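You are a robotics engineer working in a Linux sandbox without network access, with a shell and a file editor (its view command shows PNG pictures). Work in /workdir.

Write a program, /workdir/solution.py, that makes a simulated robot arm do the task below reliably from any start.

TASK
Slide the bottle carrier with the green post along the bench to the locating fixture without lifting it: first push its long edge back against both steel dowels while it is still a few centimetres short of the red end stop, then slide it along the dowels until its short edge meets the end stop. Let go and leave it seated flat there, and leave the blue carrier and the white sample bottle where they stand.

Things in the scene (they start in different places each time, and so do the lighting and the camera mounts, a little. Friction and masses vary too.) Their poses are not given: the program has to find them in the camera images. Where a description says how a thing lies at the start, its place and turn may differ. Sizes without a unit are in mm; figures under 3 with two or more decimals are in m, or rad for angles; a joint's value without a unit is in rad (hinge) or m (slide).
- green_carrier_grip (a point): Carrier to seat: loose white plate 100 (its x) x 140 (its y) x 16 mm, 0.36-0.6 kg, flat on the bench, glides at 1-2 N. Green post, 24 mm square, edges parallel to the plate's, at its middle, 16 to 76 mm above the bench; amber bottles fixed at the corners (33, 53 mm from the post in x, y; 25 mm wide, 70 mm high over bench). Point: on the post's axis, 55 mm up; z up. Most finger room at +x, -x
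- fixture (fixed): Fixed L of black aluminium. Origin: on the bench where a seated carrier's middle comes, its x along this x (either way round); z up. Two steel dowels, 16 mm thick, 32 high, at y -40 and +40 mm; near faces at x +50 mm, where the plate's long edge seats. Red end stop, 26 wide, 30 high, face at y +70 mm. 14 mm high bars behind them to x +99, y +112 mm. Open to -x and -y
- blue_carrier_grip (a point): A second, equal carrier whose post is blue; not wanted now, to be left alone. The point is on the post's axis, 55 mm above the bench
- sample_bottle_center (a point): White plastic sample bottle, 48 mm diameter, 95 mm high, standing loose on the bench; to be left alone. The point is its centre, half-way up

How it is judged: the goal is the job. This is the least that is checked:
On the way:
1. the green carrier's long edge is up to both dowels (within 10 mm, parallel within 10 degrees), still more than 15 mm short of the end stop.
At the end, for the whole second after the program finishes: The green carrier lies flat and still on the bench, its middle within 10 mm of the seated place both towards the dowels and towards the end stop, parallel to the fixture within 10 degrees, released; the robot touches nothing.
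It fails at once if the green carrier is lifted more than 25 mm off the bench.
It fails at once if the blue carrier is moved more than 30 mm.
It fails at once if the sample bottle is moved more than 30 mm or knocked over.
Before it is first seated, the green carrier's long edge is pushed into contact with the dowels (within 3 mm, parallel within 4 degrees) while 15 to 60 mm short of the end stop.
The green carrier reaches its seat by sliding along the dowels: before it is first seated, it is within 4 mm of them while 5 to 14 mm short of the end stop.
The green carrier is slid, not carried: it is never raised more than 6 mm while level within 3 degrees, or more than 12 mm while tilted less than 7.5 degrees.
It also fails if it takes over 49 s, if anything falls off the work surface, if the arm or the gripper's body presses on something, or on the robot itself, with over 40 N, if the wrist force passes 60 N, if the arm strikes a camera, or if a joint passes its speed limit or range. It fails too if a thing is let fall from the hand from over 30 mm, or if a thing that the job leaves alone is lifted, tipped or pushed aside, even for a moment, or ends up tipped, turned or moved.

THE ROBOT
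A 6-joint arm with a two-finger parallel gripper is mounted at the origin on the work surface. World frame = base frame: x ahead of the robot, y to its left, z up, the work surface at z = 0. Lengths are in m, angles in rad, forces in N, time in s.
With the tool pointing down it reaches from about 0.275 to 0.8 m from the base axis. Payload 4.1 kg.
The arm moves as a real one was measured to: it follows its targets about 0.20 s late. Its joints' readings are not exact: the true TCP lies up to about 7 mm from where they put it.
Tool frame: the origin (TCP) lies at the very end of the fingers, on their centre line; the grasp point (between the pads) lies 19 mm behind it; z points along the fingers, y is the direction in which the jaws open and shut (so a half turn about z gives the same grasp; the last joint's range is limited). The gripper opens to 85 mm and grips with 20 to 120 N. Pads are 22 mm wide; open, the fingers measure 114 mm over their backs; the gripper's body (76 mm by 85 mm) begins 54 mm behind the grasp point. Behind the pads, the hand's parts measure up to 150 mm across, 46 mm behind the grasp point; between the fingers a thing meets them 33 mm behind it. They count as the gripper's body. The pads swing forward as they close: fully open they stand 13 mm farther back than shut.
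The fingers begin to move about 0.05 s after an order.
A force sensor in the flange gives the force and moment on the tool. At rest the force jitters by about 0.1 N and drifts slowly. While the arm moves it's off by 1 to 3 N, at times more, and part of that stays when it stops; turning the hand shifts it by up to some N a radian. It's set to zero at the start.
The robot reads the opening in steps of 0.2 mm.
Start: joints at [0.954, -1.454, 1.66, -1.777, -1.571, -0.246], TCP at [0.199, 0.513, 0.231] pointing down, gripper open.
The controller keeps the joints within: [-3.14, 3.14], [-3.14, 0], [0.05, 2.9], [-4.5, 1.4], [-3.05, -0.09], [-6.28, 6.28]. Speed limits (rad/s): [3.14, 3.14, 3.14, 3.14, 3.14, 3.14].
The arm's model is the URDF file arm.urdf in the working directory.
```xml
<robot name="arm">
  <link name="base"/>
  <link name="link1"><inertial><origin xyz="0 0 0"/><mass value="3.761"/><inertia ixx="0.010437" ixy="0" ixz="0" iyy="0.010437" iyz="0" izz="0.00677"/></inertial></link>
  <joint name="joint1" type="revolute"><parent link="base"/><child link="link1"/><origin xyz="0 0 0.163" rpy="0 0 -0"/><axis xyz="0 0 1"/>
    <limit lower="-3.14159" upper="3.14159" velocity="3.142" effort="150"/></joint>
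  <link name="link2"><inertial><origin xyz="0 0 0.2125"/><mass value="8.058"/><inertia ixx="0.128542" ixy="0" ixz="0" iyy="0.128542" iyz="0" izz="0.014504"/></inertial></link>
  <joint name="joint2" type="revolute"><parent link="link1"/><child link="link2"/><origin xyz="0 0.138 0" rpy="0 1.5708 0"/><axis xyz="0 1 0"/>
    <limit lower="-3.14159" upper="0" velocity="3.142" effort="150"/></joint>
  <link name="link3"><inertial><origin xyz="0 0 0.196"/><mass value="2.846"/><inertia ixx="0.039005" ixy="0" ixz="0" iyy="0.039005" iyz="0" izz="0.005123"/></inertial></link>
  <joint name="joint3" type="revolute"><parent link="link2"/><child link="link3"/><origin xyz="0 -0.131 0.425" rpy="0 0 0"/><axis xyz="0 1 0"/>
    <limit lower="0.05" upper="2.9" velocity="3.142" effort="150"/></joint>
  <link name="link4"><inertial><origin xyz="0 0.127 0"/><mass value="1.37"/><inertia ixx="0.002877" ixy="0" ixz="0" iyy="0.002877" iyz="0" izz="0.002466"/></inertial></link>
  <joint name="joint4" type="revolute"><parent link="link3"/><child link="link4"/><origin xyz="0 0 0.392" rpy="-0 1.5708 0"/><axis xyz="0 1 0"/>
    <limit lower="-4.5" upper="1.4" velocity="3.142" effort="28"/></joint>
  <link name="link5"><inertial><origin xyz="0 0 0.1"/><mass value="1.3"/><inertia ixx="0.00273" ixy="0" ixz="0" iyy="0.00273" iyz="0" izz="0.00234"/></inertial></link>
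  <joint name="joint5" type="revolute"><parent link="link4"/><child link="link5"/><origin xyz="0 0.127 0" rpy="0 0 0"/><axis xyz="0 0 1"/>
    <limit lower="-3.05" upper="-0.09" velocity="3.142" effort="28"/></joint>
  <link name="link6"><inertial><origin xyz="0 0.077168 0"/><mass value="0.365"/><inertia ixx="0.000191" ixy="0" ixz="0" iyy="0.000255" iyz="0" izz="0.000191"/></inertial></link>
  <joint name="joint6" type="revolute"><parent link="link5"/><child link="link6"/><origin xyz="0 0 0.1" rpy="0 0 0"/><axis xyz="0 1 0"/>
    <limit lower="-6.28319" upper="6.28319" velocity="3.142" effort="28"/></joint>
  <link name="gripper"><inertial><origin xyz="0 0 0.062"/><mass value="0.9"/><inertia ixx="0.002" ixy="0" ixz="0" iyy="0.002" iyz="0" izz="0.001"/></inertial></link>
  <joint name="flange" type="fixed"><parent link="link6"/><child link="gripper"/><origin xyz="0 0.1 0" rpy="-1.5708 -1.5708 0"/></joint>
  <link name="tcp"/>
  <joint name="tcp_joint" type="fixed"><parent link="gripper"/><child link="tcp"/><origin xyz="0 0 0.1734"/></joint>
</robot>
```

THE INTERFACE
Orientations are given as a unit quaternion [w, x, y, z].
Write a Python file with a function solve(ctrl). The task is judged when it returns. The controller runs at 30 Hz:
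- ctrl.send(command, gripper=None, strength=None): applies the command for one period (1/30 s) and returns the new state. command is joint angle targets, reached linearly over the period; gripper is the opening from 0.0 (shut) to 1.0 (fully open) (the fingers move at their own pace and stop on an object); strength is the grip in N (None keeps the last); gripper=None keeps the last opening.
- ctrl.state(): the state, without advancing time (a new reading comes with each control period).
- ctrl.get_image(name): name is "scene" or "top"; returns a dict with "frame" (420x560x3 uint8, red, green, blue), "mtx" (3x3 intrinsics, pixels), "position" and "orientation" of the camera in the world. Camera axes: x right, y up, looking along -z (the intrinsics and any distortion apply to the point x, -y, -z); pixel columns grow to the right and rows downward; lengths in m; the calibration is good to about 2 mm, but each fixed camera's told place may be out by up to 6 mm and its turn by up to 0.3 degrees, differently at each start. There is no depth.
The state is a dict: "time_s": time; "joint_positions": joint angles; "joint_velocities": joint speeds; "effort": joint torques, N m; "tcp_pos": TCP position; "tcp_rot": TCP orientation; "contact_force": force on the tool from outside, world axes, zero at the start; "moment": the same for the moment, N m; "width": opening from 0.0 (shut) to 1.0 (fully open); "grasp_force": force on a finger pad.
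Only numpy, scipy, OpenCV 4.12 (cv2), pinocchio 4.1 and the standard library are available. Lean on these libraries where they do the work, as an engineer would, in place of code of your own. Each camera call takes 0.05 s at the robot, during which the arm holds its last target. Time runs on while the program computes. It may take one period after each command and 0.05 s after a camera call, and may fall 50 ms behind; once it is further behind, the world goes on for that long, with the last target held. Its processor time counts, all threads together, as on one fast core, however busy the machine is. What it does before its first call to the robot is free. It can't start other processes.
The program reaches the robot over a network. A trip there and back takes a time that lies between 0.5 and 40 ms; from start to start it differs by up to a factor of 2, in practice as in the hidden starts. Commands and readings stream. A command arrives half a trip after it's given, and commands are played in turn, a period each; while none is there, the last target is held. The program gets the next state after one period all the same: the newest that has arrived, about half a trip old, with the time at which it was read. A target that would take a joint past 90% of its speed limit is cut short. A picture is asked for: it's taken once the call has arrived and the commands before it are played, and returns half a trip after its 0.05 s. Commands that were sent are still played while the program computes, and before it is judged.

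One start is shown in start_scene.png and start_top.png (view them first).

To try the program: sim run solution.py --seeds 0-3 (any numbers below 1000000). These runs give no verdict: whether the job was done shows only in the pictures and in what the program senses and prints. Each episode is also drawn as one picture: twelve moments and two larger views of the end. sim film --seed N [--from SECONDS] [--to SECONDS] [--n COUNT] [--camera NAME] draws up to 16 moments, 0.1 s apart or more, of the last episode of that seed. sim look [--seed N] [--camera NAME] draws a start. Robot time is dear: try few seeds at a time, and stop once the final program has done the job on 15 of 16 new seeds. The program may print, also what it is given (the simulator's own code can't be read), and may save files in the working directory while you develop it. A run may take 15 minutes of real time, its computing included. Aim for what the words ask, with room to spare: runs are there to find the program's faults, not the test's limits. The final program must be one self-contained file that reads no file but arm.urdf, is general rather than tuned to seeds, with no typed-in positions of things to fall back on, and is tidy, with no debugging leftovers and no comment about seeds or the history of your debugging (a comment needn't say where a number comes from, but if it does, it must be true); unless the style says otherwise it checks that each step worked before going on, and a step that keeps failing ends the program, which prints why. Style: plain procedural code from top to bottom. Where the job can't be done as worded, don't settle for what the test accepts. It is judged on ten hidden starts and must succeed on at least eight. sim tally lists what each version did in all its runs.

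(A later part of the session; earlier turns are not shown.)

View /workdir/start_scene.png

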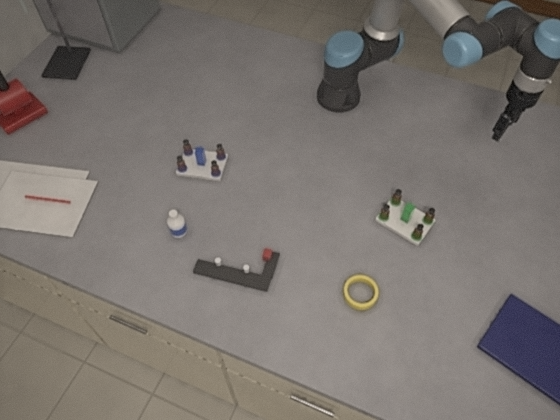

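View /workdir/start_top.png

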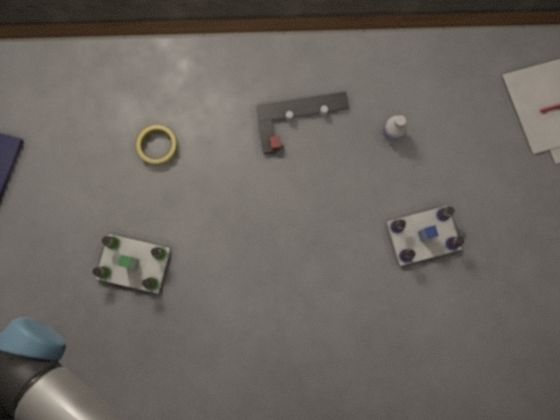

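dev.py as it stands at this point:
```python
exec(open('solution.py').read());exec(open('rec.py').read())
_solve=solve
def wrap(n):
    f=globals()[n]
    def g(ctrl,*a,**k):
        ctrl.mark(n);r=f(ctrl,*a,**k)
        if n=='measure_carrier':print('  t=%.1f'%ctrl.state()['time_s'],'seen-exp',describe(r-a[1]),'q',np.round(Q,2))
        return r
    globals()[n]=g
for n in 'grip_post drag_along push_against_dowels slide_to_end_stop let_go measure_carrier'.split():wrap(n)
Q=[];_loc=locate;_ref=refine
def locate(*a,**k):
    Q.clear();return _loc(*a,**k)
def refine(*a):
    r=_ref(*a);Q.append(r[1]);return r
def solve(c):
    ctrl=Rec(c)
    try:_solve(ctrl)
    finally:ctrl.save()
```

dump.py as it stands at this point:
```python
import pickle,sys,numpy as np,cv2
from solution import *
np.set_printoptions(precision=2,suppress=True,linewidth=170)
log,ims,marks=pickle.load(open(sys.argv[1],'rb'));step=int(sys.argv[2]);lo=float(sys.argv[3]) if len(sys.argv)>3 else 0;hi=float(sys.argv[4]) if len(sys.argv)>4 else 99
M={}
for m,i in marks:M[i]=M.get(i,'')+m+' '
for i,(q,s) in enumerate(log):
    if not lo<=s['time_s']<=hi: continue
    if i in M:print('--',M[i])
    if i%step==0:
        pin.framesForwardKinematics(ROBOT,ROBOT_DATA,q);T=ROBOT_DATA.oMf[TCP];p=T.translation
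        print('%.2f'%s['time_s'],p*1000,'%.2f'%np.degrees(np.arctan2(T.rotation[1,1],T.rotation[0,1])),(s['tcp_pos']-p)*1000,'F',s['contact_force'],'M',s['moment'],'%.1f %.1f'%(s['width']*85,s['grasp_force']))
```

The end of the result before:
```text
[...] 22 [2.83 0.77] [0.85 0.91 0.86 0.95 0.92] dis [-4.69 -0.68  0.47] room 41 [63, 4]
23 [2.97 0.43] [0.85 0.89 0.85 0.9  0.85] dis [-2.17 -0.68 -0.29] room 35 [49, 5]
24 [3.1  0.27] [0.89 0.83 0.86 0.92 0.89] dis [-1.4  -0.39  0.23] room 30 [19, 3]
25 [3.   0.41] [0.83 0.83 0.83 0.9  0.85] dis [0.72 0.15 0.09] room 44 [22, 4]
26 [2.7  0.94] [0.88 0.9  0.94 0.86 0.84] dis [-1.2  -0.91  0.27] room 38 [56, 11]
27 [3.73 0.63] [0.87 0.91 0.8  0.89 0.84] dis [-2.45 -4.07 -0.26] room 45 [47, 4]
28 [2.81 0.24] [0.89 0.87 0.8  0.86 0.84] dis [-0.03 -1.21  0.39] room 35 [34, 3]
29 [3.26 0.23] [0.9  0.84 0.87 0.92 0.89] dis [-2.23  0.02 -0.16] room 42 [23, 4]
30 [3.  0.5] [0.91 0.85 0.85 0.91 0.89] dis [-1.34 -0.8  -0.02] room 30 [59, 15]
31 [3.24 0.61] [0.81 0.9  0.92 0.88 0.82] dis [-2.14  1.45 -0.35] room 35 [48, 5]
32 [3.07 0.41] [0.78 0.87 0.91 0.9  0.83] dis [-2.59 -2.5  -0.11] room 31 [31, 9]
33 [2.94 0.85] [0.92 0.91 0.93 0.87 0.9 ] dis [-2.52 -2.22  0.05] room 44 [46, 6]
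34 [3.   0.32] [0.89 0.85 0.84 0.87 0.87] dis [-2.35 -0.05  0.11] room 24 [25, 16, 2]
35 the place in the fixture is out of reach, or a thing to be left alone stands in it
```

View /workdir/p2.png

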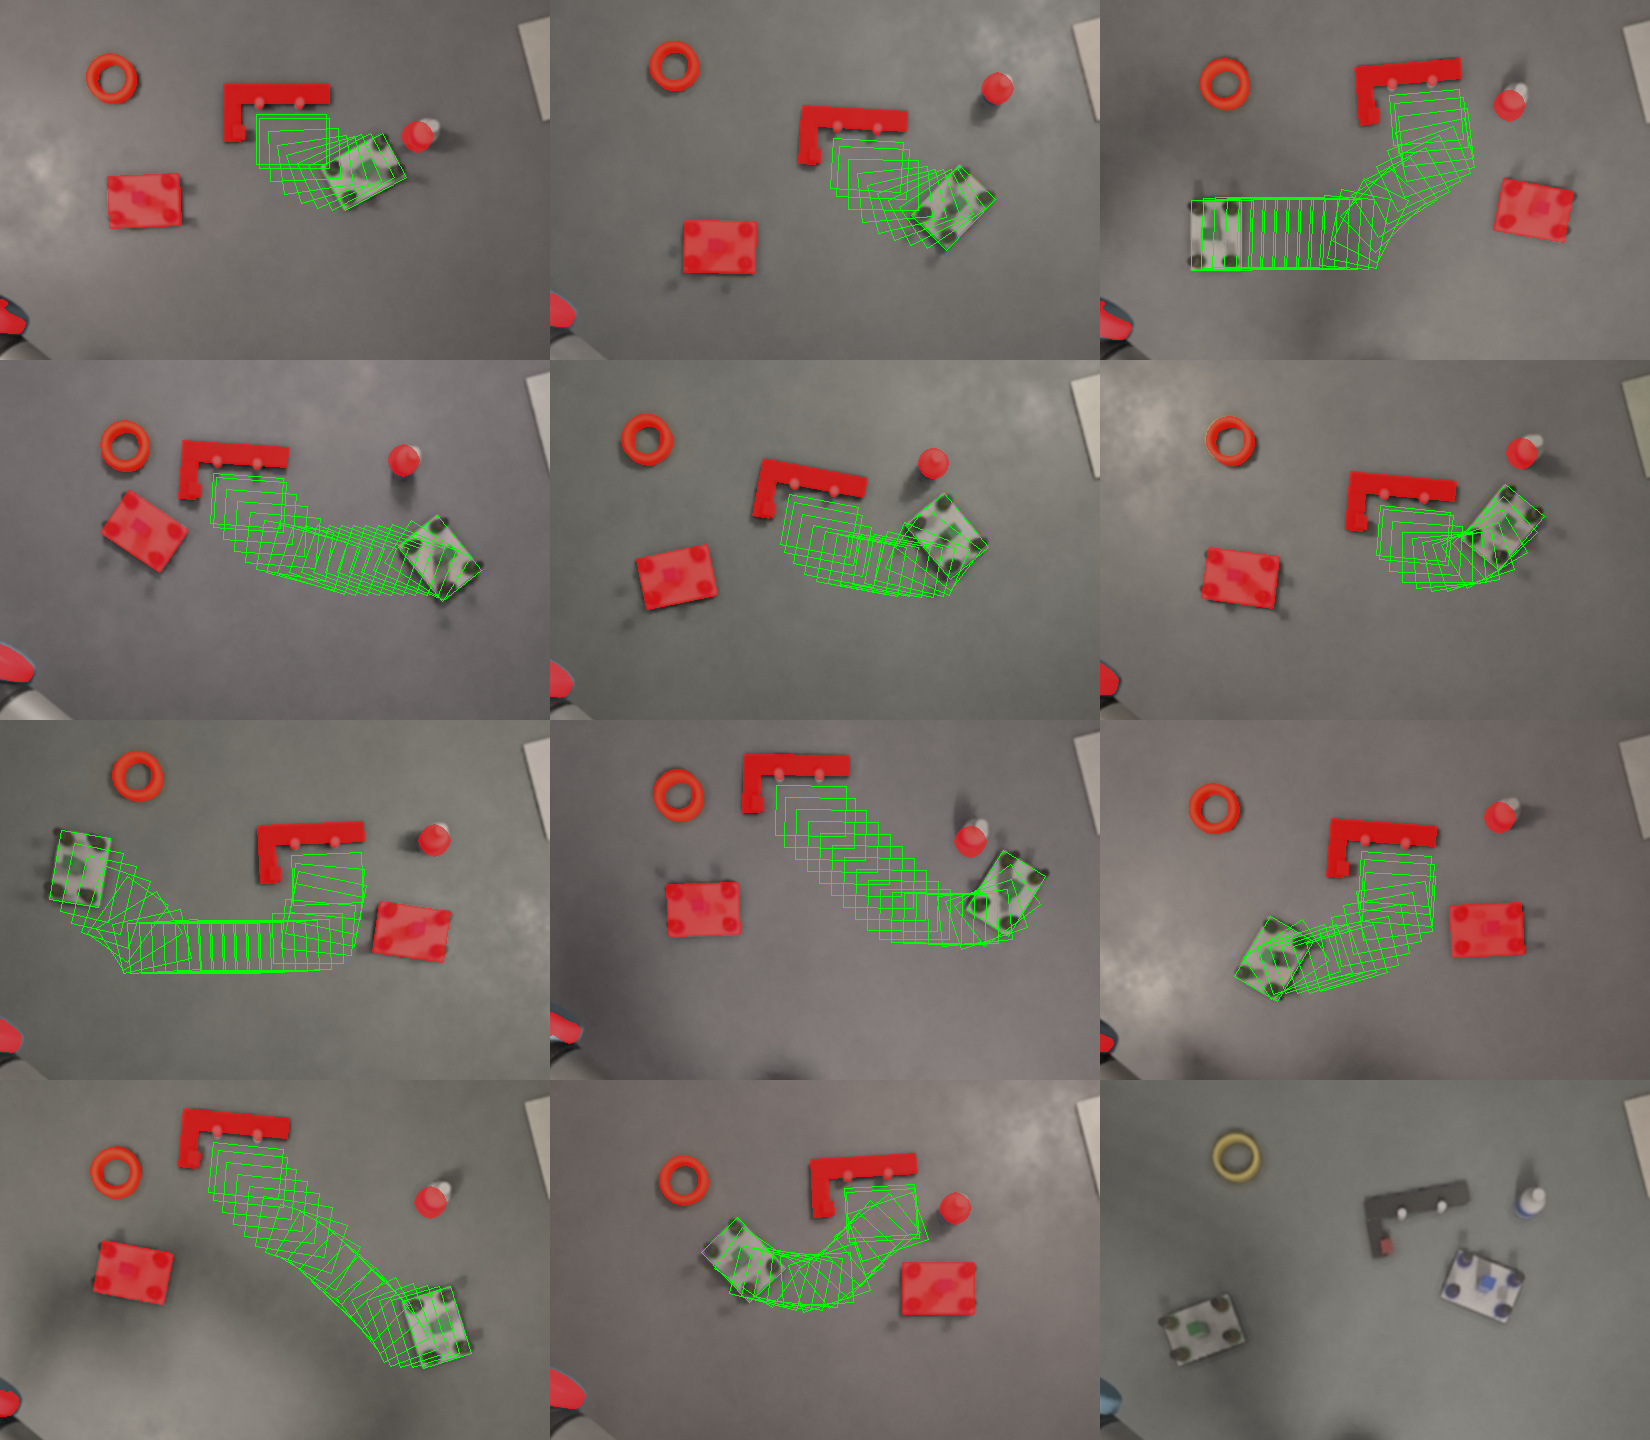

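```bash
cd /workdir; sim run dev.py --seeds 34-35; sim run dev.py --seeds 20-21
```

```text
seed 34: ran (32.84 s, 2.35 s of it while the program computed)
  peaks (forces smoothed over 0.04 s; joint_speed as a share of its limit): {'wrist_N': 13.06, 'joint_speed': 0.35}
  printed:
      t=8.4 seen-exp x 0.6 mm, y -0.2 mm, yaw 1.4 deg q [0.9]
      t=13.0 seen-exp x -4.2 mm, y 3.3 mm, yaw -1.4 deg q [0.85]
      t=16.7 seen-exp x 4.1 mm, y -0.2 mm, yaw 0.3 deg q [0.84]
      t=18.1 seen-exp x -0.3 mm, y -0.1 mm, yaw 0.3 deg q [0.86]
      t=23.2 seen-exp x 1.3 mm, y 0.9 mm, yaw -0.3 deg q [0.89]
    Against both dowels: x 1.3 mm, y -22.1 mm, yaw -0.3 deg
      t=31.5 seen-exp x 2.1 mm, y -0.7 mm, yaw -0.3 deg q [0.79]
    Seated: x 2.1 mm, y -0.7 mm, yaw -0.3 deg
    LOG logs/r15455360.pkl
seed 35: ran (7.5 s, 5.14 s of it while the program computed)
  peaks (forces smoothed over 0.04 s; joint_speed as a share of its limit): {'wrist_N': 0.03, 'joint_speed': 0.0}
  printed:
    Trying again: the place in the fixture is out of reach, or a thing to be left alone stands in it
    Trying again: the place in the fixture is out of reach, or a thing to be left alone stands in it
    Stopped: the place in the fixture is out of reach, or a thing to be left alone stands in it
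    LOG logs/r15172537.pkl
seed 34 drawn, picture: /workdir/pics/film_43_34.png
2 run
seed 20: ran (36.02 s, 4.28 s of it while the program computed)
  peaks (forces smoothed over 0.04 s; joint_speed as a share of its limit): {'wrist_N': 14.11, 'joint_speed': 0.31}
  printed:
      t=10.0 seen-exp x -0.3 mm, y -2.9 mm, yaw 0.6 deg q [0.89]
      t=16.8 seen-exp x 3.5 mm, y 1.7 mm, yaw -0.3 deg q [0.83]
      t=19.3 seen-exp x -0.4 mm, y -1.3 mm, yaw -0.1 deg q [0.81]
      t=25.4 seen-exp x 1.2 mm, y 0.9 mm, yaw -0.6 deg q [0.85]
    Against both dowels: x 1.2 mm, y -22.1 mm, yaw -0.6 deg
      t=34.7 seen-exp x 1.5 mm, y -0.6 mm, yaw -0.6 deg q [0.76 0.76 0.76 0.76 0.76]
    Seated: x 1.5 mm, y -0.6 mm, yaw -0.6 deg
    LOG logs/r15737939.pkl
seed 21: ran (35.27 s, 2.54 s of it while the program computed)
  peaks (forces smoothed over 0.04 s; joint_speed as a share of its limit): {'wrist_N': 13.76, 'joint_speed': 0.35}
  printed:
      t=9.4 seen-exp x 3.2 mm, y 2.6 mm, yaw 0.5 deg q [0.95]
      t=16.4 seen-exp x 0.0 mm, y 1.5 mm, yaw 0.2 deg q [0.95]
      t=19.1 seen-exp x -0.3 mm, y -0.8 mm, yaw -0.1 deg q [0.96]
      t=25.0 seen-exp x 0.8 mm, y -0.2 mm, yaw -0.2 deg q [0.96]
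    Against both dowels: x 0.8 mm, y -23.2 mm, yaw -0.2 deg
      t=34.0 seen-exp x 0.8 mm, y 0.3 mm, yaw 0.1 deg q [0.91]
    Seated: x 0.8 mm, y 0.3 mm, yaw 0.1 deg
    LOG logs/r15562173.pkl
seed 20 drawn, picture: /workdir/pics/film_45_20.png
seed 21 drawn, picture: /workdir/pics/film_45_21.png
2 run
```

View /workdir/pics/film_43_34.png

```bash
cd /workdir; python dump.py logs/r15455360.pkl 6 18.5 29.5; cat solution.py
```

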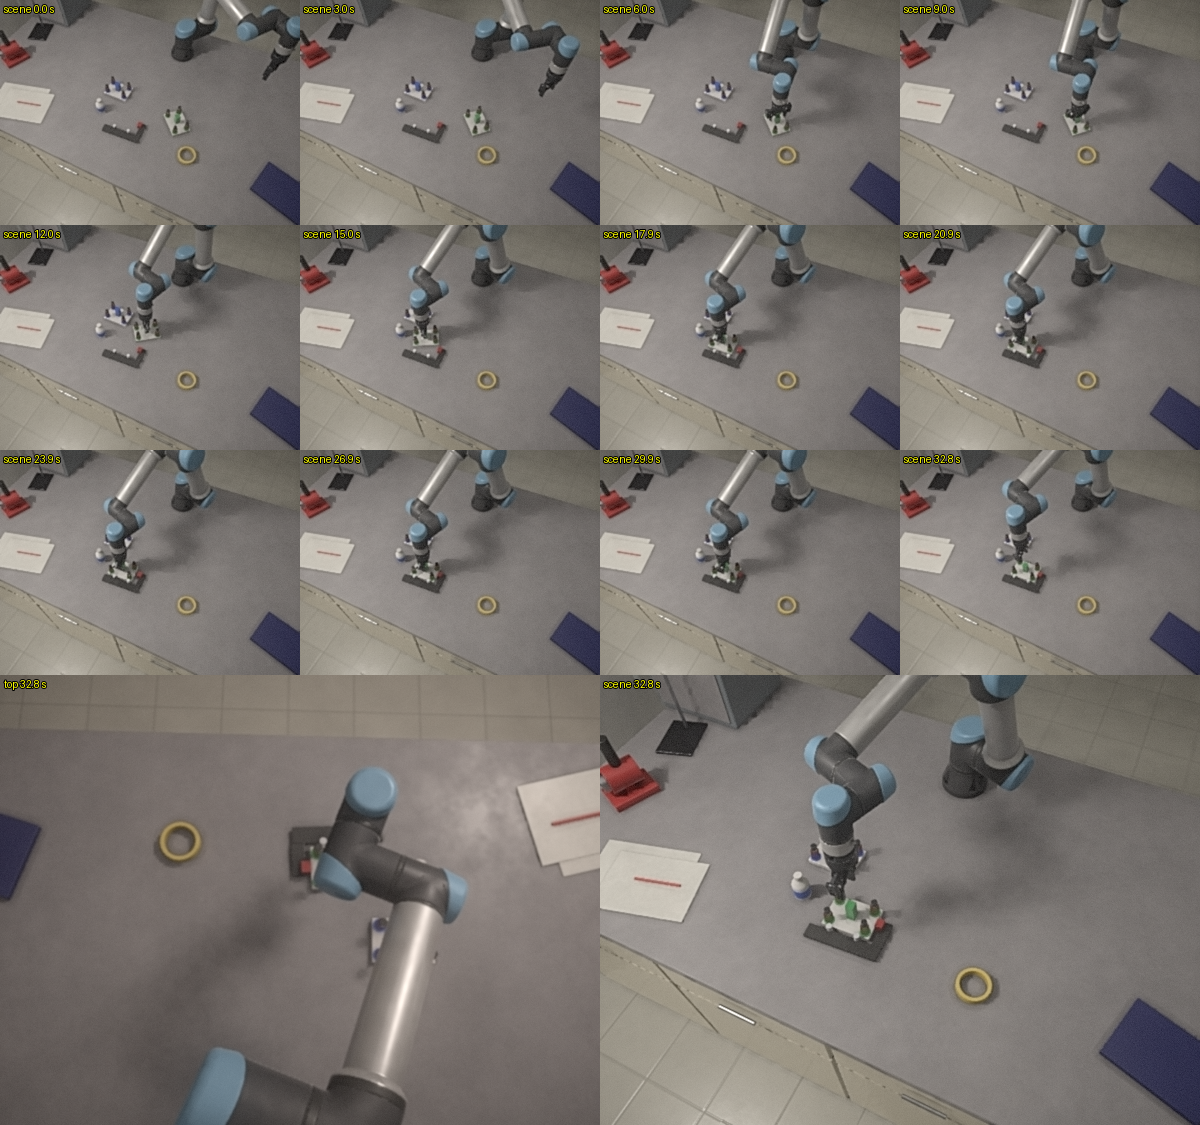

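```text
18.57 [ 615.13 -113.66   36.58] 3.03 [-3.18 -0.52  0.38] F [-2.24 -0.3   4.56] M [-0.63  0.52 -0.11] 23.4 39.7
18.77 [ 617.89 -113.47   36.61] 2.93 [-2.67 -0.48  0.37] F [-2.55  0.29  4.71] M [-0.61  0.5  -0.13] 23.4 39.7
18.97 [ 618.29 -113.45   36.64] 2.91 [-0.66 -0.34  0.36] F [-2.27 -0.2   4.52] M [-0.6   0.48 -0.11] 23.4 39.7
19.17 [ 618.29 -113.45   36.67] 2.91 [ 0.01 -0.29  0.36] F [-2.38 -0.23  4.02] M [-0.63  0.45 -0.11] 23.4 39.7
-- push_against_dowels 
19.37 [ 618.29 -113.45   36.68] 2.91 [ 0.11 -0.29  0.36] F [-2.47 -0.2   4.11] M [-0.62  0.42 -0.12] 23.4 39.7
19.57 [ 618.29 -113.45   36.68] 2.91 [ 0.12 -0.29  0.36] F [-2.24 -0.05  3.8 ] M [-0.64  0.42 -0.11] 23.4 39.6
19.77 [ 618.56 -113.43   36.69] 2.91 [-0.13 -0.3   0.36] F [-2.44  0.29  3.63] M [-0.64  0.4  -0.12] 23.4 39.6
19.97 [ 618.96 -113.41   36.7 ] 2.91 [-0.26 -0.3   0.36] F [-2.08 -0.11  3.45] M [-0.61  0.42 -0.12] 23.4 39.6
20.17 [ 619.36 -113.38   36.71] 2.91 [-0.28 -0.29  0.36] F [-2.32  0.03  3.71] M [-0.59  0.41 -0.1 ] 23.4 39.6
20.37 [ 619.75 -113.36   36.72] 2.91 [-0.28 -0.28  0.35] F [-2.45 -0.03  3.66] M [-0.57  0.41 -0.11] 23.4 39.6
20.57 [ 620.15 -113.34   36.72] 2.91 [-0.29 -0.28  0.35] F [-2.6   0.08  3.64] M [-0.57  0.42 -0.11] 23.4 39.6
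20.77 [ 620.55 -113.31   36.73] 2.91 [-0.29 -0.28  0.35] F [-2.66 -0.28  3.55] M [-0.56  0.42 -0.11] 23.4 39.6
20.97 [ 620.95 -113.29   36.74] 2.91 [-0.29 -0.28  0.35] F [-2.22  0.07  3.67] M [-0.57  0.4  -0.11] 23.4 39.6
21.17 [ 621.35 -113.27   36.75] 2.91 [-0.29 -0.28  0.34] F [-2.15 -0.08  3.35] M [-0.57  0.4  -0.1 ] 23.4 39.6
21.37 [ 621.75 -113.24   36.75] 2.91 [-0.29 -0.27  0.34] F [-2.25 -0.08  3.48] M [-0.56  0.4  -0.1 ] 23.4 39.6
21.57 [ 622.15 -113.22   36.76] 2.91 [-0.29 -0.27  0.34] F [-2.07 -0.36  3.71] M [-0.54  0.39 -0.1 ] 23.4 39.6
21.77 [ 622.55 -113.2    36.76] 2.91 [-0.29 -0.27  0.34] F [-2.31 -0.18  3.47] M [-0.54  0.4  -0.11] 23.4 39.6
21.97 [ 622.95 -113.17   36.77] 2.91 [-0.29 -0.27  0.34] F [-2.42  0.05  3.77] M [-0.56  0.38 -0.11] 23.4 39.6
22.17 [ 623.35 -113.15   36.77] 2.91 [-0.3  -0.27  0.34] F [-2.89 -0.13  3.77] M [-0.56  0.56 -0.07] 23.4 39.6
22.37 [ 623.75 -113.13   36.79] 2.91 [-0.48 -0.31  0.29] F [-5.82 -0.5   4.84] M [-0.63  1.23  0.09] 23.4 39.2
22.57 [ 623.93 -113.21   36.83] 3.02 [-0.45 -0.24  0.24] F [-7.68 -0.56  5.93] M [-0.59  1.79  0.11] 23.4 39.5
22.77 [ 623.98 -113.25   36.91] 3.07 [-0.43 -0.23  0.18] F [-9.25 -0.09  7.18] M [-0.47  2.28  0.04] 23.4 40.0
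-- measure_carrier slide_to_end_stop 
23.27 [ 623.93 -112.7    37.  ] 3.05 [-0.37 -0.79  0.13] F [-8.73  0.06  5.68] M [-0.53  2.12  0.  ] 23.4 40.0
23.47 [ 623.87 -111.1    37.03] 3.05 [-0.33 -2.06  0.07] F [-7.15 -3.98  2.67] M [-1.55  1.63  0.01] 23.4 39.5
23.67 [ 623.85 -109.53   37.02] 3.09 [-0.38 -2.27  0.08] F [-6.45 -4.03  2.93] M [-1.58  1.71  0.  ] 23.4 39.5
23.87 [ 623.82 -107.95   37.02] 3.11 [-0.41 -2.34  0.08] F [-7.16 -4.62  3.38] M [-1.66  1.88 -0.03] 23.4 39.7
24.07 [ 623.77 -106.34   37.02] 3.10 [-0.42 -2.41  0.08] F [-7.37 -4.89  3.62] M [-1.74  2.02 -0.03] 23.4 39.8
24.27 [ 623.7  -104.74   37.03] 3.09 [-0.43 -2.44  0.07] F [-8.04 -4.9   3.67] M [-1.76  2.11 -0.04] 23.4 39.8
24.47 [ 623.62 -103.14   37.05] 3.09 [-0.44 -2.44  0.06] F [-8.5  -4.85  4.17] M [-1.77  2.16 -0.03] 23.4 39.8
24.67 [ 623.54 -101.55   37.07] 3.11 [-0.44 -2.43  0.04] F [-8.16 -5.22  3.78] M [-1.77  2.18 -0.02] 23.4 39.8
24.87 [623.46 -99.97  37.08] 3.13 [-0.45 -2.42  0.04] F [-8.45 -5.14  3.58] M [-1.77  2.18 -0.05] 23.4 39.8
25.07 [623.39 -98.38  37.08] 3.13 [-0.46 -2.43  0.04] F [-8.24 -4.77  3.89] M [-1.77  2.2  -0.07] 23.4 39.9
25.27 [623.31 -96.78  37.1 ] 3.14 [-0.47 -2.43  0.02] F [-8.47 -4.72  3.51] M [-1.77  2.21 -0.07] 23.4 40.0
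25.47 [623.27 -95.79  37.1 ] 3.14 [-0.51 -1.85  0.02] F [-8.88 -4.93  3.73] M [-1.78  2.24 -0.08] 23.4 40.0
25.67 [623.25 -95.4   37.11] 3.15 [-0.53 -1.32  0.02] F [-8.86 -5.26  3.79] M [-1.8   2.27 -0.07] 23.4 40.0
25.87 [623.22 -95.    37.12] 3.15 [-0.54 -1.24  0.01] F [-9.01 -5.29  3.77] M [-1.8   2.24 -0.08] 23.4 40.1
26.07 [623.21 -94.6   37.13] 3.15 [-0.55 -1.21 -0.  ] F [-8.48 -5.16  3.5 ] M [-1.78  2.23 -0.08] 23.4 40.1
26.27 [623.2  -94.19  37.14] 3.14 [-0.56 -1.21 -0.01] F [-8.57 -4.59  3.93] M [-1.78  2.25 -0.08] 23.4 40.1
26.47 [623.18 -93.79  37.15] 3.14 [-0.55 -1.21 -0.02] F [-8.59 -4.69  3.63] M [-1.78  2.26 -0.09] 23.4 40.0
26.67 [623.16 -93.4   37.16] 3.15 [-0.56 -1.2  -0.02] F [-8.8  -4.96  3.7 ] M [-1.77  2.26 -0.1 ] 23.4 40.0
26.87 [623.14 -93.    37.16] 3.15 [-0.57 -1.19 -0.03] F [-8.42 -4.75  3.18] M [-1.77  2.25 -0.1 ] 23.4 40.0
27.07 [623.13 -92.6   37.16] 3.15 [-0.57 -1.2  -0.02] F [-8.45 -4.74  3.44] M [-1.76  2.25 -0.1 ] 23.4 40.0
27.27 [623.11 -92.2   37.17] 3.16 [-0.58 -1.21 -0.03] F [-8.74 -4.98  3.5 ] M [-1.79  2.29 -0.11] 23.4 40.0
27.47 [623.1  -91.81  37.17] 3.16 [-0.58 -1.2  -0.03] F [-8.51 -5.42  3.1 ] M [-1.78  2.29 -0.11] 23.4 40.0
27.67 [623.08 -91.41  37.17] 3.16 [-0.58 -1.21 -0.03] F [-8.61 -4.93  2.93] M [-1.79  2.3  -0.12] 23.4 40.1
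27.87 [623.05 -91.01  37.17] 3.16 [-0.58 -1.21 -0.03] F [-9.17 -4.87  3.21] M [-1.79  2.31 -0.11] 23.4 40.1
28.07 [623.03 -90.62  37.16] 3.17 [-0.56 -1.32 -0.01] F [-8.31 -6.46  2.88] M [-2.2   2.21 -0.09] 23.4 40.0
-- let_go 
28.27 [623.03 -90.37  37.15] 3.19 [-0.56 -1.5  -0.  ] F [-7.52 -9.5   1.81] M [-2.86  2.01 -0.07] 23.4 39.8
28.47 [623.03 -90.37  37.15] 3.19 [-0.55 -1.48  0.01] F [ -7.24 -10.65   1.54] M [-3.12  1.97 -0.08] 23.4 39.8
28.67 [623.03 -90.37  37.15] 3.19 [-0.55 -1.46  0.  ] F [-3.75 -8.96 -1.36] M [-2.54  1.08 -0.1 ] 23.7 17.0
28.87 [623.03 -90.37  37.15] 3.19 [-0.01 -0.04  0.01] F [ 0.2  -0.4   0.07] M [-0.03  0.01  0.  ] 31.1 0.0
29.07 [623.03 -90.37  37.15] 3.19 [-0. -0. -0.] F [-0.02 -0.04 -0.06] M [-0.03  0.    0.01] 45.3 0.0
29.27 [623.03 -90.37  37.15] 3.19 [-0.  0. -0.] F [ 0.47 -0.07  0.05] M [-0.02  0.    0.01] 53.8 0.0
29.47 [623.03 -90.37  37.15] 3.19 [-0.  0. -0.] F [ 0.17 -0.28 -0.14] M [-0.03 -0.   -0.  ] 54.4 0.0
"""Slide the green carrier against the fixture's dowels, then along them to the end stop.

A pose is (x, y, yaw) on the bench. The hand's yaw is the direction in which its jaws open.
"""
import cv2
import numpy as np
import pinocchio as pin
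from scipy.ndimage import gaussian_filter1d
from scipy.optimize import least_squares
from scipy.sparse import csr_matrix
from scipy.sparse.csgraph import dijkstra
from scipy.spatial.transform import Rotation

cv2.setNumThreads(1)
ROBOT = pin.buildModelFromUrdf("arm.urdf")
ROBOT_DATA = ROBOT.createData()
TCP = ROBOT.getFrameId("tcp")

DT = 1 / 30
REACH = (0.29, 0.79)
MAP_CORNER, MAP_CELL, MAP_SIZE = np.array([0.15, -0.55]), 0.002, (360, 550)
TURN_RADIUS = 0.08          # weighs a turn against a shift: about the carrier's half diagonal
LEAST_ROOM = 0.005
TRIES, MOST_LEGS = 3, 12

HOVER_Z = 0.15
GRIP_Z = 0.036              # TCP height that puts the pads' middle 55 mm above the bench
GRIP_FORCE = 40
STROKE, OPENING, POST_WIDTH = 0.085, 0.068, 0.024

# Carrier poses in the fixture's frame. The long edge reaches the second dowel only when it is
# less than 30 mm short of the end stop, so the dowels are met 23 mm short.
LINED_UP = np.array([-0.012, -0.023, 0.0])
NEAR_DOWELS = np.array([-0.004, -0.023, 0.0])
PLATE_HALF_WIDTH, DOWEL_Y = 0.05, 0.04

BENCH_FORCE, DOWEL_FORCE = 3.0, 7.0     # held while sliding
TOUCH_FORCE, JAM_FORCE = 3.0, 30.0
FORCE_GAIN = 1.2e-4                     # m/s per N
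SQUARING_GAIN = 0.08                    # rad/s per N m
SLIDE_SPEED, DOWEL_SPEED, CREEP_SPEED = 0.08, 0.008, 0.002


class StepFailed(Exception):
    pass


def retry(step):
    for _ in range(TRIES - 1):
        try:
            return step()
        except StepFailed as reason:
            print(f"Trying again: {reason}")
    return step()


# ---------------------------------------------------------------- geometry

def box(x0, x1, y0, y1):
    return np.array([[x0, y0], [x1, y0], [x1, y1], [x0, y1]]) / 1000


def disc(x, y, radius):
    angles = np.linspace(0, 2 * np.pi, 16, endpoint=False)
    return np.c_[x + radius * np.cos(angles), y + radius * np.sin(angles)] / 1000


# A model is a list of upright prisms: (outline, bottom in mm, top in mm, material number).
CORNERS = [(x, y) for x in (-33, 33) for y in (-53, 53)]
CARRIER = ([(box(-50, 50, -70, 70), 0, 16, 0), (box(-12, 12, -12, 12), 16, 76, 1)]
           + [(disc(x, y, 15), 16, 23, 2) for x, y in CORNERS]
           + [(disc(x, y, 12), 23, 50, 3) for x, y in CORNERS]
           + [(disc(x, y, 8.5), 50, 70, 4) for x, y in CORNERS])
FIXTURE = [(box(-13, 13, 70, 92), 0, 14, 2), (disc(58, -40, 8), 0, 14, 1), (disc(58, 40, 8), 0, 14, 1),
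           (box(59, 99, -100, 112), 0, 14, 0), (box(-17, 59, 78, 112), 0, 14, 0),
           (box(-13, 13, 70, 92), 14, 30, 2), (disc(58, -40, 8), 14, 32, 1), (disc(58, 40, 8), 14, 32, 1)]
BOTTLE = [(disc(0, 0, 29), 0, 70, 0), (disc(0, 0, 18), 70, 95, 0)]      # oversize: it is only roughly placed
HAND = [(box(-35, 35, -14, 14), 30, 70, 0), (box(-60, 60, -22, 22), 70, 115, 0), (disc(0, 0, 50), 110, 300, 0)]


def place(pose, points):
    c, s = np.cos(pose[2]), np.sin(pose[2])
    return np.asarray(points) @ np.array([[c, s], [-s, c]]) + pose[:2]


def compose(frame, pose):
    return np.r_[place(frame, pose[:2]), frame[2] + pose[2]]


def invert(pose):
    return np.r_[place(np.array([0, 0, -pose[2]]), -pose[:2]), -pose[2]]


def half_turn(angle):
    """The angle folded into +-90 degrees; carrier and hand are the same after a half turn."""
    return (angle + np.pi / 2) % np.pi - np.pi / 2


def relative(frame, pose):
    x, y, yaw = compose(invert(frame), pose)
    return np.array([x, y, half_turn(yaw)])


def describe(pose):
    return f"x {pose[0] * 1000:.1f} mm, y {pose[1] * 1000:.1f} mm, yaw {np.degrees(pose[2]):.1f} deg"


# ---------------------------------------------------------------- vision

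def take_view(ctrl, name):
    shots = [ctrl.get_image(name) for _ in range(3)]
    eye = np.array(shots[0]["position"])
    axes = Rotation.from_quat(np.roll(shots[0]["orientation"], -1)).as_matrix() * [1, -1, -1]
    return {"image": np.mean([shot["frame"] for shot in shots], axis=0).astype(np.float32),
            "eye": eye, "matrix": np.array(shots[0]["mtx"]) @ np.c_[axes.T, -axes.T @ eye]}


def homography(view, z):
    matrix = view["matrix"]
    return np.c_[matrix[:, :2], matrix[:, 2] * z + matrix[:, 3]]


def project(view, points, z):
    return cv2.perspectiveTransform(points[None], homography(view, z))[0]


def bench_map(view, z):
    """The picture resampled onto a level grid at height z: columns along x, rows along y."""
    cells = np.array([[MAP_CELL, 0, MAP_CORNER[0]], [0, MAP_CELL, MAP_CORNER[1]], [0, 0, 1]])
    return cv2.warpPerspective(view["image"], homography(view, z) @ cells, MAP_SIZE,
                               flags=cv2.INTER_LINEAR | cv2.WARP_INVERSE_MAP, borderMode=cv2.BORDER_REPLICATE)


def tint(views, z, channel):
    """Map of how far red (0), green (1) or blue (2) stands out at height z, in the view that shows it best."""
    maps = []
    for view in views:
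        picture = cv2.GaussianBlur(bench_map(view, z), (0, 0), 1)
        balanced = picture / np.median(picture[::4, ::4], axis=(0, 1)) + 0.2
        maps.append(balanced[..., channel] / np.delete(balanced, channel, axis=2).max(axis=2) - 1)
    return np.max(maps, axis=0)


def blank(picture, pose, outline):
    cv2.fillConvexPoly(picture, np.int32(np.round((place(pose, outline) - MAP_CORNER) / MAP_CELL)), 0)


def search(views, shapes, yaws, marker, coloured, name):
    """Rough pose of a pattern of light and dark outlines whose point marker lies near the map coloured.

    A further view is searched only while the match is poor, as it is under glare.
    """
    half = int(max(np.linalg.norm(outline, axis=1).max() for outline, _ in shapes) / MAP_CELL) + 4
    near = np.uint8(cv2.distanceTransform(np.uint8(~coloured), cv2.DIST_L2, 3) * MAP_CELL < 0.025)
    best_score, best_pose = 0.4, None
    for view in views:
        grey = np.log(bench_map(view, 0.016).mean(axis=2) + 5)
        grey = cv2.copyMakeBorder(grey, half, half, half, half, cv2.BORDER_REPLICATE)
        for yaw in yaws:
            template = np.zeros((2 * half + 1, 2 * half + 1), np.float32)
            for outline, shade in shapes:
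                cv2.fillConvexPoly(template, np.int32(np.round(place([0, 0, yaw], outline) / MAP_CELL + half)), shade)
            scores = cv2.matchTemplate(grey, cv2.GaussianBlur(template, (0, 0), 1.5), cv2.TM_CCOEFF_NORMED)
            allowed = cv2.warpAffine(near, np.c_[np.eye(2), -place([0, 0, yaw], marker) / MAP_CELL], MAP_SIZE)
            _, score, _, cell = cv2.minMaxLoc(scores, allowed)
            if score > best_score:
                best_score, best_pose = score, np.r_[MAP_CORNER + MAP_CELL * np.array(cell), yaw]
        if best_score > 0.55:
            break
    if best_pose is None:
        raise StepFailed(f"cannot find the {name}")
    return best_pose


def draw(view, model, pose, corner, size, scale=1):
    """Label picture of a model in a window: 0 is the bench, then side and top of each material."""
    canvas = np.zeros((size[1] * scale, size[0] * scale), np.uint8)
    parts = [(place(pose, outline), low, high, material) for outline, low, high, material in model]
    raised = sorted((part for part in parts if part[1] > 0),
                    key=lambda part: (-round(np.linalg.norm(part[0].mean(axis=0) - view["eye"][:2]), 5), part[1]))
    for outline, low, high, material in [part for part in parts if part[1] == 0] + raised:
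        bottom, top = (np.int32(16 * ((project(view, outline, z / 1000) - corner + 0.5) * scale - 0.5))
                       for z in (low, high))
        cv2.fillConvexPoly(canvas, cv2.convexHull(np.r_[bottom, top]), 2 * material + 1, shift=4)
        cv2.fillConvexPoly(canvas, top, 2 * material + 2, shift=4)
    return canvas


def misfit(view, model, pose, corner, used):
    """Drawn model minus picture over the used pixels, each face taking the colour that suits best."""
    size = used.shape[::-1]
    canvas = draw(view, model, pose, corner, size, scale=6)
    shares = []
    for label in range(2 * max(part[3] for part in model) + 3):
        share = cv2.resize(cv2.inRange(canvas, label, label), size, interpolation=cv2.INTER_AREA)
        shares.append(cv2.GaussianBlur(share / 255, (0, 0), 0.8)[used])
    rows, cols = np.nonzero(used)
    shading = [shares[label] * ramp for label in (0, 2) for ramp in (rows / size[1], cols / size[0])]
    shares = np.column_stack(shares + shading)
    seen = view["image"][rows + corner[1], cols + corner[0]]
    colours = np.linalg.solve(shares.T @ shares + 1e-3 * np.eye(shares.shape[1]), shares.T @ seen)
    return (shares @ colours - seen).ravel()


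def refine(view, model, pose, ignore, held):
    """Fit a model's pose to one picture, leaving out the pixels of the (model, pose) pairs in ignore
    and, if it is held, those of the hand.

    Returns the pose and the share of the pixels' variance that the model explains.
< truncated lines 267-376 >
...s, "green carrier", bench["scene_things"], held))
    return relative(bench["scene_fixture"], seen)


# ---------------------------------------------------------------- route

def obstacle_distances(things, clutter=np.empty((0, 2))):
    """Map of the distance to the nearest of the (model, pose) things and the clutter points."""
    free = np.ones(MAP_SIZE[::-1], np.uint8)
    for model, pose in things:
        for part in model:
            blank(free, pose, part[0])
    cols, rows = np.int32(np.round((clutter - MAP_CORNER) / MAP_CELL)).T
    free[rows, cols] = 0
    return cv2.distanceTransform(free, cv2.DIST_L2, 5) * MAP_CELL


def clearance(distances, poses):
    """Room around the carrier's rim at each pose; none where the arm cannot reach."""
    x, y, yaw = poses.T
    c, s = np.cos(yaw), np.sin(yaw)
    corners = CARRIER[0][0]
    rim = np.linspace(corners, np.roll(corners, 1, axis=0), 10, endpoint=False).reshape(-1, 2)
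    room = np.where((np.hypot(x, y) > REACH[0]) & (np.hypot(x, y) < REACH[1]), np.inf, 0)
    for u, v in rim:
        cols = np.int32((x + c * u - s * v - MAP_CORNER[0]) / MAP_CELL + 0.5).clip(0, MAP_SIZE[0] - 1)
        rows = np.int32((y + s * u + c * v - MAP_CORNER[1]) / MAP_CELL + 0.5).clip(0, MAP_SIZE[1] - 1)
        room = np.minimum(room, distances[rows, cols])
    return room


def map_routes(bench):
    """The best next step towards the fixture from every carrier pose on a grid, preferring ample room."""
    fixture, start = bench["fixture"], bench["green"]
    loose = obstacle_distances(bench["loose"], bench["clutter"])
    docking = np.array([compose(fixture, pose) for pose in (LINED_UP, LINED_UP * [0, 1, 0], np.zeros(3))])
    if clearance(loose, docking).min() < LEAST_ROOM / 2:
        raise StepFailed("the place in the fixture is out of reach, or a thing to be left alone stands in it")
    distances = np.minimum(loose, obstacle_distances([(FIXTURE, fixture)]) + 0.002)

    cell, turns, border = 0.008, 24, 0.17
    goal = docking[0]
    axes = [goal[i] + cell * np.arange((min(0, start[i] - goal[i]) - border) // cell,
                                       (max(0, start[i] - goal[i]) + border) // cell) for i in (0, 1)]
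    axes.append(goal[2] + np.arange(turns) * np.pi / turns)
    poses = np.stack(np.meshgrid(*axes, indexing="ij"), axis=-1).reshape(-1, 3)
    toll = 1 + (0.045 / (clearance(distances, poses) + 0.001)) ** 4

    nodes = np.arange(len(poses)).reshape([len(axis) for axis in axes])
    steps = np.array(list(np.ndindex(3, 3, 3)))[14:] - 1
    lengths = np.linalg.norm(steps * [cell, cell, TURN_RADIUS * np.pi / turns], axis=1)
    heads = np.array([np.roll(nodes, step, axis=(0, 1, 2))[1:-1, 1:-1].ravel() for step in steps])
    tails = np.broadcast_to(nodes[1:-1, 1:-1].ravel(), heads.shape)
    costs = lengths[:, None] * (toll[tails] + toll[heads])
    graph = csr_matrix((costs.ravel(), (tails.ravel(), heads.ravel())), (len(poses), len(poses)))
    _, onward = dijkstra(graph, directed=False, indices=nearest_node(poses, goal), return_predecessors=True)
    return {"poses": poses, "onward": onward, "distances": distances, "goal": goal}


def nearest_node(poses, pose):
    return np.argmin(np.hypot(*(poses - pose)[:, :2].T) + TURN_RADIUS * np.abs(half_turn(poses[:, 2] - pose[2])))


def plan_route(routes, start):
    """Carrier poses from start to the front of the dowels, as smooth as room allows, and the room at each."""
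    route = [start]
    node = routes["onward"][nearest_node(routes["poses"], start)]
    while node >= 0 and routes["onward"][node] >= 0:
        route.append(routes["poses"][node])
        node = routes["onward"][node]
    route = np.array(route + [routes["goal"]])
    route[:, 2] = np.unwrap(route[:, 2], period=np.pi)
    mirrored = np.pad(route, ((12, 12), (0, 0)), mode="reflect", reflect_type="odd")
    wanted = np.minimum(clearance(routes["distances"], route) - 0.005, 0.03)
    for smoothing in (3, 2, 1):
        route = gaussian_filter1d(mirrored, smoothing, axis=0)[12:-12]
        room = clearance(routes["distances"], route)
        if np.all(room >= wanted):
            break
    if room[1:].min() < LEAST_ROOM:
        raise StepFailed("there is no clear route to the fixture")
    return route, room


def safe_leg(route, room):
    """As much of the route as can be followed without another look.

    The carrier strays a little with distance, and more as it turns if the grip is off centre.
    """
    moved = route - route[0]
    stray = 0.005 + 0.04 * np.linalg.norm(moved[:, :2], axis=1) + 0.018 * np.abs(moved[:, 2])
    too_tight = np.flatnonzero((stray > room) & (np.arange(len(route)) > 4))
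    return route[:too_tight[0]] if len(too_tight) else route


# ---------------------------------------------------------------- arm

def inverse_kinematics(joints, pose, z):
    c, s = np.cos(pose[2]), np.sin(pose[2])
    target = pin.SE3(np.array([[-s, c, 0], [c, s, 0], [0, 0, -1]]), np.r_[pose[:2], z])
    for _ in range(100):
        pin.framesForwardKinematics(ROBOT, ROBOT_DATA, joints)
        error = pin.log6(ROBOT_DATA.oMf[TCP].actInv(target)).vector
        if np.linalg.norm(error) < 1e-7:
            return joints
        step = np.linalg.solve(pin.computeFrameJacobian(ROBOT, ROBOT_DATA, joints, TCP), error)
        joints = joints + step / max(1, np.abs(step).max() / 0.2)
    raise StepFailed(f"the arm cannot reach {describe(pose)}")


def ease(duration):
    """Progress from 0 to 1 at each control period, starting and ending at rest."""
    t = np.linspace(0, 1, int(duration / DT) + 2)[1:]
    return t - np.sin(2 * np.pi * t) / (2 * np.pi)


def wrench(state):
    """Force on the hand, then its moment about the vertical."""
    return np.r_[state["contact_force"], state["moment"][2]]


def command(ctrl, arm, pose, z):
    """Send one hand pose. The dict arm keeps the last command and the force sensor's zero."""
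    arm.update(joints=inverse_kinematics(arm["joints"], pose, z), pose=pose, z=z)
    return ctrl.send(arm["joints"])


def rest(ctrl, arm, duration):
    """Stand still, and return the mean wrench at the end."""
    return np.mean([wrench(ctrl.send(arm["joints"])) for _ in range(round(duration / DT))][-6:], axis=0)


def move_jaws(ctrl, arm, width, duration):
    start = ctrl.state()["width"]
    for share in ease(duration):
        ctrl.send(arm["joints"], gripper=min(1.0, start + share * (width / STROKE - start)), strength=GRIP_FORCE)
    rest(ctrl, arm, 0.3)
    return ctrl.state()["width"] * STROKE


def swing_joints(ctrl, arm, end):
    """Free move in joint space, with the jaws set to pass over the post."""
    start = arm["joints"]
    for share in ease(1.0 + 1.1 * np.abs(end - start).max()):
        ctrl.send(start + share * (end - start), gripper=OPENING / STROKE)
    arm["joints"] = end


def hover_over(ctrl, arm, pose):
    """Swing to above a pose, taking whichever way round turns the last joint least."""
    end = inverse_kinematics(arm["joints"], pose, HOVER_Z)
    half_turns = np.round((end[5] - arm["joints"][5]) / np.pi)
    end[5] -= half_turns * np.pi
    swing_joints(ctrl, arm, end)
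    arm.update(pose=pose + [0, 0, half_turns * np.pi], z=HOVER_Z)


def rise(ctrl, arm):
    start = arm["z"]
    for share in ease(1.3):
        command(ctrl, arm, arm["pose"], start + share * (HOVER_Z - start))


def drag(ctrl, arm, pose):
    """One period of sliding: go to pose, giving way in height so the carrier stays pressed on the bench."""
    force = (wrench(ctrl.state()) - arm["zero"])[:3]
    if np.linalg.norm(force) > JAM_FORCE:
        raise StepFailed(f"the carrier is jammed ({np.linalg.norm(force):.0f} N)")
    z = arm["z"] + FORCE_GAIN * (force[2] - BENCH_FORCE) * DT
    if abs(z - GRIP_Z) > 0.008 or abs(ctrl.state()["width"] * STROKE - POST_WIDTH) > 0.004:
        raise StepFailed("the post has slipped in the fingers")
    command(ctrl, arm, pose, z)


def drag_along(ctrl, arm, route):
    """Slide the carrier, which is now at route[0], through the route's poses."""
    route = route - route[0] + arm["pose"]
    along = np.r_[0, np.cumsum(np.linalg.norm(np.diff(route, axis=0) * [1, 1, TURN_RADIUS], axis=1))]
    for share in ease(0.7 + along[-1] / SLIDE_SPEED):
        drag(ctrl, arm, np.array([np.interp(share * along[-1], along, column) for column in route.T]))
    for _ in range(12):
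        drag(ctrl, arm, route[-1])


def load(ctrl, bench, reference):
    """Resistance along the fixture's x and y, and about the vertical, beyond a reference wrench."""
    fx, fy, _, moment = reference - wrench(ctrl.state())
    return np.r_[place([0, 0, -bench["fixture"][2]], [fx, fy]), moment]


def nudge(ctrl, arm, bench, velocity):
    """One period of sliding at a velocity (x, y, yaw) given in the fixture's frame."""
    drag(ctrl, arm, arm["pose"] + DT * np.r_[place([0, 0, bench["fixture"][2]], velocity[:2]), velocity[2]])


def lean_on_dowels(ctrl, arm, bench, gliding, gap, speed):
    """One period of pressing on the dowels, gap short of the end stop, while moving along them at speed.

    If one dowel carries most of the push, the carrier turns about it towards the other. Returns the
    push, how far it acts from midway between the dowels, and the resistance along them.
    """
    push, resistance, moment = load(ctrl, bench, gliding)
    off_centre = np.clip(-moment / max(push, 1) - gap, -DOWEL_Y, DOWEL_Y)
    turn = SQUARING_GAIN * max(push, 0) * off_centre
    advance = FORCE_GAIN * (DOWEL_FORCE - push) + turn * (gap + off_centre)
    nudge(ctrl, arm, bench, [advance, speed - turn * PLATE_HALF_WIDTH, turn])
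    return push, off_centre, resistance


# ---------------------------------------------------------------- the job

def grip_post(ctrl, arm, bench):
    """Take the post by its +x and -x faces, where the fingers have most room."""
    hover_over(ctrl, arm, compose(bench["green"], 0.4 * relative(bench["green"], bench["scene_green"])))
    free = rest(ctrl, arm, 0.2)
    for share in ease(2.0):
        state = command(ctrl, arm, arm["pose"], HOVER_Z + share * (GRIP_Z - HOVER_Z))
        if wrench(state)[2] - free[2] > 10:
            rise(ctrl, arm)
            raise StepFailed("the fingers met something on the way down")
    arm["zero"] = rest(ctrl, arm, 0.5)
    width = move_jaws(ctrl, arm, POST_WIDTH / 3, 1.0)
    if abs(width - POST_WIDTH) > 0.003:
        move_jaws(ctrl, arm, OPENING, 0.5)
        rise(ctrl, arm)
        raise StepFailed(f"the fingers closed to {width * 1000:.0f} mm, not on the post")


def find_and_grip(ctrl, arm):
    """Survey the bench, make sure there is a route, and grip the post. After a miss the arm backs off."""
    bench = survey(ctrl)
    bench["routes"] = map_routes(bench)
    plan_route(bench["routes"], bench["green"])
    home = arm["joints"]
    try:
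        grip_post(ctrl, arm, bench)
    except StepFailed:
        swing_joints(ctrl, arm, home)
        rest(ctrl, arm, 0.4)
        raise
    return bench


def slide_to_fixture(ctrl, arm, bench):
    """Bring the carrier round the obstacles, leg by leg, and line it up just in front of the dowels."""
    fixture = bench["fixture"]
    start = relative(bench["scene_fixture"], bench["scene_green"])
    # The obstacles were mapped from the top camera. The two cameras differ by this much about the
    # carrier at its start, and less the nearer it comes to the fixture.
    discord = (relative(fixture, bench["green"]) - start) * [1, 1, 0]
    expected = start
    for _ in range(MOST_LEGS):
        now = measure_carrier(ctrl, bench, expected)
        if np.all(np.abs(now - LINED_UP) < [0.004, 0.004, np.radians(2)]):
            drag_along(ctrl, arm, np.array([compose(fixture, now), compose(fixture, NEAR_DOWELS)]))
            return
        remoteness = min(1, np.linalg.norm((now - LINED_UP)[:2]) / np.linalg.norm((start - LINED_UP)[:2]))
        leg = safe_leg(*plan_route(bench["routes"], compose(fixture, now + remoteness * discord)))
        drag_along(ctrl, arm, leg)
        expected = relative(fixture, leg[-1])
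    raise StepFailed(f"the carrier will not line up with the dowels: {describe(now)}")


def push_against_dowels(ctrl, arm, bench):
    """Creep up to the dowels and square up until both carry the push.

    Returns the wrench of free sliding, against which the push is measured, and the gap to the end stop.
    """
    gliding = rest(ctrl, arm, 0.3)
    for _ in range(int(0.010 / CREEP_SPEED / DT)):
        nudge(ctrl, arm, bench, [CREEP_SPEED, 0, 0])
        if load(ctrl, bench, gliding)[0] > TOUCH_FORCE:
            break
    else:
        raise StepFailed("the carrier did not meet the dowels")

    settled = 0
    for _ in range(int(7 / DT)):
        push, off_centre, _ = lean_on_dowels(ctrl, arm, bench, gliding, -NEAR_DOWELS[1], 0)
        settled = settled + 1 if abs(off_centre) < DOWEL_Y / 4 and abs(push - DOWEL_FORCE) < 2 else 0
        if settled >= 8:
            break
    else:
        raise StepFailed("the carrier does not settle against both dowels")

    now = measure_carrier(ctrl, bench, NEAR_DOWELS * [0, 1, 0])
    if abs(now[0]) > 0.005 or abs(now[2]) > np.radians(2) or not -0.030 < now[1] < -0.015:
        raise StepFailed(f"the carrier stopped in the wrong place: {describe(now)}")
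    print(f"Against both dowels: {describe(now)}")
    return gliding, -now[1]


def slide_to_end_stop(ctrl, arm, bench, gliding, gap):
    """Slide along the dowels, still pressing on them, until the resistance jumps at the end stop."""
    friction = []
    while gap > -0.008:
        creeping = gap < 0.005
        speed = CREEP_SPEED if creeping else DOWEL_SPEED
        push, _, resistance = lean_on_dowels(ctrl, arm, bench, gliding, gap, speed)
        gap -= speed * DT
        if not creeping:
            friction.append(resistance)
        elif resistance > np.median(friction[-20:]) + TOUCH_FORCE:
            if push < 0:
                raise StepFailed("the carrier has come off the dowels")
            return
    raise StepFailed("the carrier did not meet the end stop")


def let_go(ctrl, arm):
    rest(ctrl, arm, 0.3)
    if move_jaws(ctrl, arm, OPENING * 0.8, 0.8) < POST_WIDTH + 0.015:
        raise StepFailed("the fingers did not open")
    rise(ctrl, arm)
    rest(ctrl, arm, 0.3)


def solve(ctrl):
    arm = {"joints": np.array(ctrl.state()["joint_positions"])}
    try:
        bench = retry(lambda: find_and_grip(ctrl, arm))
        try:
            slide_to_fixture(ctrl, arm, bench)
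            gliding, gap = push_against_dowels(ctrl, arm, bench)
            slide_to_end_stop(ctrl, arm, bench, gliding, gap)
        finally:
            let_go(ctrl, arm)
        final = measure_carrier(ctrl, bench, np.zeros(3), held=False)
        if np.any(np.abs(final) > [0.004, 0.004, np.radians(2)]):
            raise StepFailed(f"the carrier is not seated: {describe(final)}")
        print(f"Seated: {describe(final)}")
    except StepFailed as reason:
        print(f"Stopped: {reason}")
```

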